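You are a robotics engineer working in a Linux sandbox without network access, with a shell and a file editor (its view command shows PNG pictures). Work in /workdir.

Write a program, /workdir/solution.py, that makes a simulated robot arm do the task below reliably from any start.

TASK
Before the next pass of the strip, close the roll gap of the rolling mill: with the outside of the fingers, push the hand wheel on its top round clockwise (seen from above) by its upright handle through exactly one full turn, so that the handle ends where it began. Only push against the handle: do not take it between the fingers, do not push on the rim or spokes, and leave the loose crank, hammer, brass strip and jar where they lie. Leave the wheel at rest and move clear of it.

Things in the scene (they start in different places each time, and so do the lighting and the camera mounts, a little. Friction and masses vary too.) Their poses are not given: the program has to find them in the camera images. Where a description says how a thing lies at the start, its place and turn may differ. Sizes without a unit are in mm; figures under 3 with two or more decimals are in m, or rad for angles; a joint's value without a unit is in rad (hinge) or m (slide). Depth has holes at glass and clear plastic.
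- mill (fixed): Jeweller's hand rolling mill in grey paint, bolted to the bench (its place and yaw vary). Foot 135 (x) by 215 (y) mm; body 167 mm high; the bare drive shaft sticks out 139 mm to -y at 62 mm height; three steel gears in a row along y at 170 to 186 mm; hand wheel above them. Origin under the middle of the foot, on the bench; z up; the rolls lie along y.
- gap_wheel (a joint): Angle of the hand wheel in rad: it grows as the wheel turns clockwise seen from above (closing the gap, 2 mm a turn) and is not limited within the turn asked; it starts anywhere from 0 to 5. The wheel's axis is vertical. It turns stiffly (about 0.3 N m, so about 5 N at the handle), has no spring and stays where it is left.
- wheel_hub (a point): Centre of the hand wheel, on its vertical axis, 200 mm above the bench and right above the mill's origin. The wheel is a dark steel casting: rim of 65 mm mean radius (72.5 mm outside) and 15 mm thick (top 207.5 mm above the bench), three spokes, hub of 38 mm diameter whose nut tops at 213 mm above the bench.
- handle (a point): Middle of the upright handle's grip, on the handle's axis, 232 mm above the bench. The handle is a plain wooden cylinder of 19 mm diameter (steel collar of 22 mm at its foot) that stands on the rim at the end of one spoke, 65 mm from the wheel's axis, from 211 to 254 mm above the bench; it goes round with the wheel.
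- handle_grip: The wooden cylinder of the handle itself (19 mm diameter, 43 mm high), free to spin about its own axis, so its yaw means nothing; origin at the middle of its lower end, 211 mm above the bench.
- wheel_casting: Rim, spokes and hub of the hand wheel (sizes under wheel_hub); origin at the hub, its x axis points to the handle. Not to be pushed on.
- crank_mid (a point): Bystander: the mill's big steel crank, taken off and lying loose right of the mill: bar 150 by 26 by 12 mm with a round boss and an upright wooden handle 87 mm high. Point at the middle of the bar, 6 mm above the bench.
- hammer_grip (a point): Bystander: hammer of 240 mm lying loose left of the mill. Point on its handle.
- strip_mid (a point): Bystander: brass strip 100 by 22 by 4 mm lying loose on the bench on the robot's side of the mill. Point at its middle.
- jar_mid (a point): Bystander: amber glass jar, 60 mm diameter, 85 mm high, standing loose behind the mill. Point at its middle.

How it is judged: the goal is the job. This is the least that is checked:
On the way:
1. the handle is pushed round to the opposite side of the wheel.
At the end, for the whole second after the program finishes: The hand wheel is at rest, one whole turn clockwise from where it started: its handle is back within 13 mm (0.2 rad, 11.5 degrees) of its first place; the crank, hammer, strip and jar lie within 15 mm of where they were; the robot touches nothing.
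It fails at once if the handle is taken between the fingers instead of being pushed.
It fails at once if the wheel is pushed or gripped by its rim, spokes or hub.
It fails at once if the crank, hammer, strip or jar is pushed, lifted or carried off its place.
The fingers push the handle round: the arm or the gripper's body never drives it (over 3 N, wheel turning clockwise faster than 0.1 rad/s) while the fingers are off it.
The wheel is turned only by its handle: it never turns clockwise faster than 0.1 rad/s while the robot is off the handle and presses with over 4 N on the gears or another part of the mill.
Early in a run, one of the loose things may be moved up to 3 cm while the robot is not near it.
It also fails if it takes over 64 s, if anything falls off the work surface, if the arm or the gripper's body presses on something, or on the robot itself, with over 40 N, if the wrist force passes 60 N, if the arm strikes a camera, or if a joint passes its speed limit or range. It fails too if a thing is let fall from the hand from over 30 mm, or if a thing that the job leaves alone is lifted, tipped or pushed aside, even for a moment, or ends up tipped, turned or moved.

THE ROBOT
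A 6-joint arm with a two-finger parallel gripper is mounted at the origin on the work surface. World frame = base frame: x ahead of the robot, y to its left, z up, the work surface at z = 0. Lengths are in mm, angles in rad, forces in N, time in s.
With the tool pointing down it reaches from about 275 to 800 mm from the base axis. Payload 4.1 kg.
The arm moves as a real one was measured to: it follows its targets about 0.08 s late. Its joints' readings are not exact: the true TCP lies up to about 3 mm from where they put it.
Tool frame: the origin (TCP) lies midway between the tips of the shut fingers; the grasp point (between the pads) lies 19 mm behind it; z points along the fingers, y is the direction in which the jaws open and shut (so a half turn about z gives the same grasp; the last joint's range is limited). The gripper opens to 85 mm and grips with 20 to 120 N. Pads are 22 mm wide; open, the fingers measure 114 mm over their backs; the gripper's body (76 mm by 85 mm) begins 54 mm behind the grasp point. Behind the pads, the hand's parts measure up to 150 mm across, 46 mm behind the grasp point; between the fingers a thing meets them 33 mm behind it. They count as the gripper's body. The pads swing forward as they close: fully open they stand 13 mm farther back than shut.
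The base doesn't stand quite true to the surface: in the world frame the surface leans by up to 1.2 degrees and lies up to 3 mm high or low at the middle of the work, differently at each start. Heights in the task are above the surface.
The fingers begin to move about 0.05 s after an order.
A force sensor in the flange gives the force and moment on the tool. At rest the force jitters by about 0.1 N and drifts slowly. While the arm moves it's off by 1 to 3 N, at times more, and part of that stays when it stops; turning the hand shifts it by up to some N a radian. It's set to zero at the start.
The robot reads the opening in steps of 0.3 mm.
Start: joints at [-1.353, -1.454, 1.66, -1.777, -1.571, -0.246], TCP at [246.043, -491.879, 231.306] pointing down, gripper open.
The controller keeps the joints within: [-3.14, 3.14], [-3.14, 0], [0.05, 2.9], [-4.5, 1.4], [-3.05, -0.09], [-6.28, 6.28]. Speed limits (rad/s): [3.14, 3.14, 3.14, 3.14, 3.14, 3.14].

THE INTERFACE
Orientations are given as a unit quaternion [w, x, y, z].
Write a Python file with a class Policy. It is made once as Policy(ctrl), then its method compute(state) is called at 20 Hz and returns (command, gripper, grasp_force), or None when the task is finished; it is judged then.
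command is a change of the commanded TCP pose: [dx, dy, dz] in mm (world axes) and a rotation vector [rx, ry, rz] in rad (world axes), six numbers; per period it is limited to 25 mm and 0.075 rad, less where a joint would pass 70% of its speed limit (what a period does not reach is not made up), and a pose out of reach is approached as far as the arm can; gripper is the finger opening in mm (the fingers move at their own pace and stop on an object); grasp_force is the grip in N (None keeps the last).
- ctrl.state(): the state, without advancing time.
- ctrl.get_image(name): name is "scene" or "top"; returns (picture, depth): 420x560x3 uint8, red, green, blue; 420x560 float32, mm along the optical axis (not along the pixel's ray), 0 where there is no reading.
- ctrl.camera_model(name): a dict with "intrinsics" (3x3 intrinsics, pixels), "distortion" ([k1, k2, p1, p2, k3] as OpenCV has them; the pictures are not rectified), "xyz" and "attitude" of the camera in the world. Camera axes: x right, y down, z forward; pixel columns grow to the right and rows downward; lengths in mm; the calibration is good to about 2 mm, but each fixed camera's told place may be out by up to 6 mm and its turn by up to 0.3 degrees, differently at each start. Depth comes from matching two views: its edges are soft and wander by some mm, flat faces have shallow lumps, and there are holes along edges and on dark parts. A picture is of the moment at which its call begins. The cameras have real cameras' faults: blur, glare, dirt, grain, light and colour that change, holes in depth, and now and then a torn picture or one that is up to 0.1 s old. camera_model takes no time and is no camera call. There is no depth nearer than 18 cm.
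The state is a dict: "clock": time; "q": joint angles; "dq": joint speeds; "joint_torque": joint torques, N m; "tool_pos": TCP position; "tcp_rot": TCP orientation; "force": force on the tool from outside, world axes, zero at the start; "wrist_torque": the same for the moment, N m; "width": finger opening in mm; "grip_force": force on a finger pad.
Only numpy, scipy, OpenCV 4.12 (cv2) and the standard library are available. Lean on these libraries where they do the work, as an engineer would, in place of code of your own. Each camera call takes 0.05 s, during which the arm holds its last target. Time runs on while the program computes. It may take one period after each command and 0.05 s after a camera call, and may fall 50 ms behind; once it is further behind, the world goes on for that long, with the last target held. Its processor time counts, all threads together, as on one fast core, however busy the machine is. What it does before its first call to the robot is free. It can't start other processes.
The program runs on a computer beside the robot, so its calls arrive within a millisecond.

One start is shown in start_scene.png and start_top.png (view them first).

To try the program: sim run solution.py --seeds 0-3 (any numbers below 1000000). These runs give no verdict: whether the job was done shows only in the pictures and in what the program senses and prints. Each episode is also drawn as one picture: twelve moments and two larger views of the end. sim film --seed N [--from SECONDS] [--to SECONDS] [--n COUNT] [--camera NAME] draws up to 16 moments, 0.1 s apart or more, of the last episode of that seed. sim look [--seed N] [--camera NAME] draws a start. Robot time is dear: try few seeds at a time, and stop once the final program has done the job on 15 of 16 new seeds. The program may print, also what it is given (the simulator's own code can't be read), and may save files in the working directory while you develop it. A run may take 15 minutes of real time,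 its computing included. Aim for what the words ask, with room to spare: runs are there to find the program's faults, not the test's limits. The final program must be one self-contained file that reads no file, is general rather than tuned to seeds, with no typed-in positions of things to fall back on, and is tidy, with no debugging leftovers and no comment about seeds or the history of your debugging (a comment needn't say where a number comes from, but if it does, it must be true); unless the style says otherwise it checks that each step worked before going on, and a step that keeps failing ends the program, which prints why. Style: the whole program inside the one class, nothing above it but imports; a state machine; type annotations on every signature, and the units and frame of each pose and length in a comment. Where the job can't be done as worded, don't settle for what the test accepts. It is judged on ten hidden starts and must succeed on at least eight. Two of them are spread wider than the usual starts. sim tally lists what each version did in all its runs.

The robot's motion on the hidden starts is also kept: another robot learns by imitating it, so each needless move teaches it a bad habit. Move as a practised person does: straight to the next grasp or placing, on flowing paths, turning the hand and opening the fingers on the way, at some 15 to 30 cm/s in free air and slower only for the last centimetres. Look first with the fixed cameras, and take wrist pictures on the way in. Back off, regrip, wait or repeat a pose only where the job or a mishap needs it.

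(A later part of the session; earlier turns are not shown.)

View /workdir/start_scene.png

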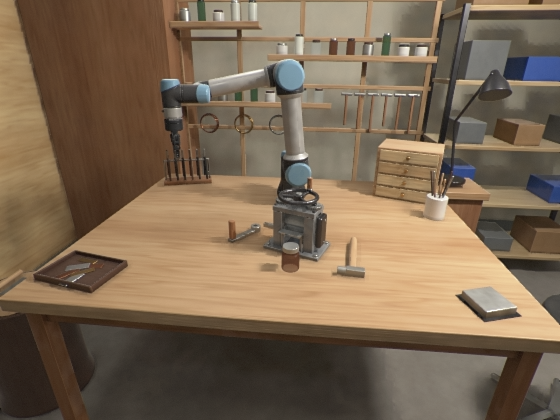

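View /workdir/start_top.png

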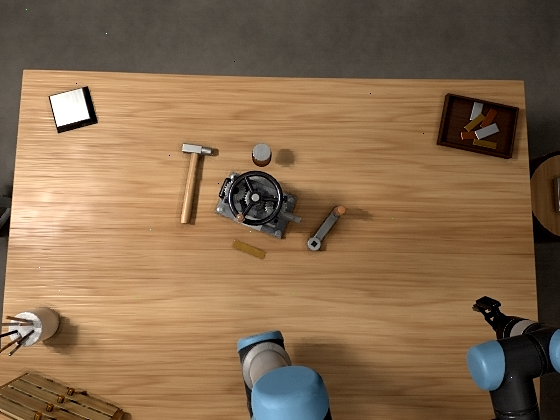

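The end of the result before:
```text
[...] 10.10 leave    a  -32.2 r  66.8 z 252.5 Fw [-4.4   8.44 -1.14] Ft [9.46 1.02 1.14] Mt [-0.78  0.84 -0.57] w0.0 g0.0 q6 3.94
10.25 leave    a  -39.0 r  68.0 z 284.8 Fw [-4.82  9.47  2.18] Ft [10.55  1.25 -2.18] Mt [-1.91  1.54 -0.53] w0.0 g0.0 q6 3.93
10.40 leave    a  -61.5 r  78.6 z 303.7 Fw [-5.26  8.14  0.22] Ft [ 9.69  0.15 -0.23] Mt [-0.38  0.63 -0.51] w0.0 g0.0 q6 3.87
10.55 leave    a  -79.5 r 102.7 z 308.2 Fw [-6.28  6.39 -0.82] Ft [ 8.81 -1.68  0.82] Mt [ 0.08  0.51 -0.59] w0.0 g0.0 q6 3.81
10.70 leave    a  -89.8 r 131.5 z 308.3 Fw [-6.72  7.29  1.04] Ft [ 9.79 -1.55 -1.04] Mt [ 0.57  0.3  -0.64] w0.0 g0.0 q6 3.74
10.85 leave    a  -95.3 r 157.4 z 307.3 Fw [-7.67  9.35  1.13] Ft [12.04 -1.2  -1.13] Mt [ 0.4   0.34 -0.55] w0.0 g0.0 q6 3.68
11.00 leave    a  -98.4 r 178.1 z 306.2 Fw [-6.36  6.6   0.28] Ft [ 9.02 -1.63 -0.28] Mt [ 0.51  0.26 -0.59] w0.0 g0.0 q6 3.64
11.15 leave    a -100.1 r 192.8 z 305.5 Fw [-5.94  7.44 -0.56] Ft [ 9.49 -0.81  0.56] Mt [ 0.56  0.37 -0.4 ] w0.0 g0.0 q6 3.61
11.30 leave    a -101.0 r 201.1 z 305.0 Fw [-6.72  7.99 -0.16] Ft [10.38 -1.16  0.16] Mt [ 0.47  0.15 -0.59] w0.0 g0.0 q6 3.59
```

```bash
cd /workdir; sim film --seed 1 --from 5.4 --to 8.2 --n 4 --camera scene; sim film --seed 1 --camera x; python3 -c "
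import cv2,glob
for f in glob.glob('pics/*'): print(f,cv2.imread(f).shape)"
```

```text
picture: /workdir/pics/part_0_1.png
pics/part_0_1.png (900, 1200, 3)
pics/film_10_1.png (1125, 1200, 3)
pics/film_10_0.png (1125, 1200, 3)
refused: cameras: scene, top
```

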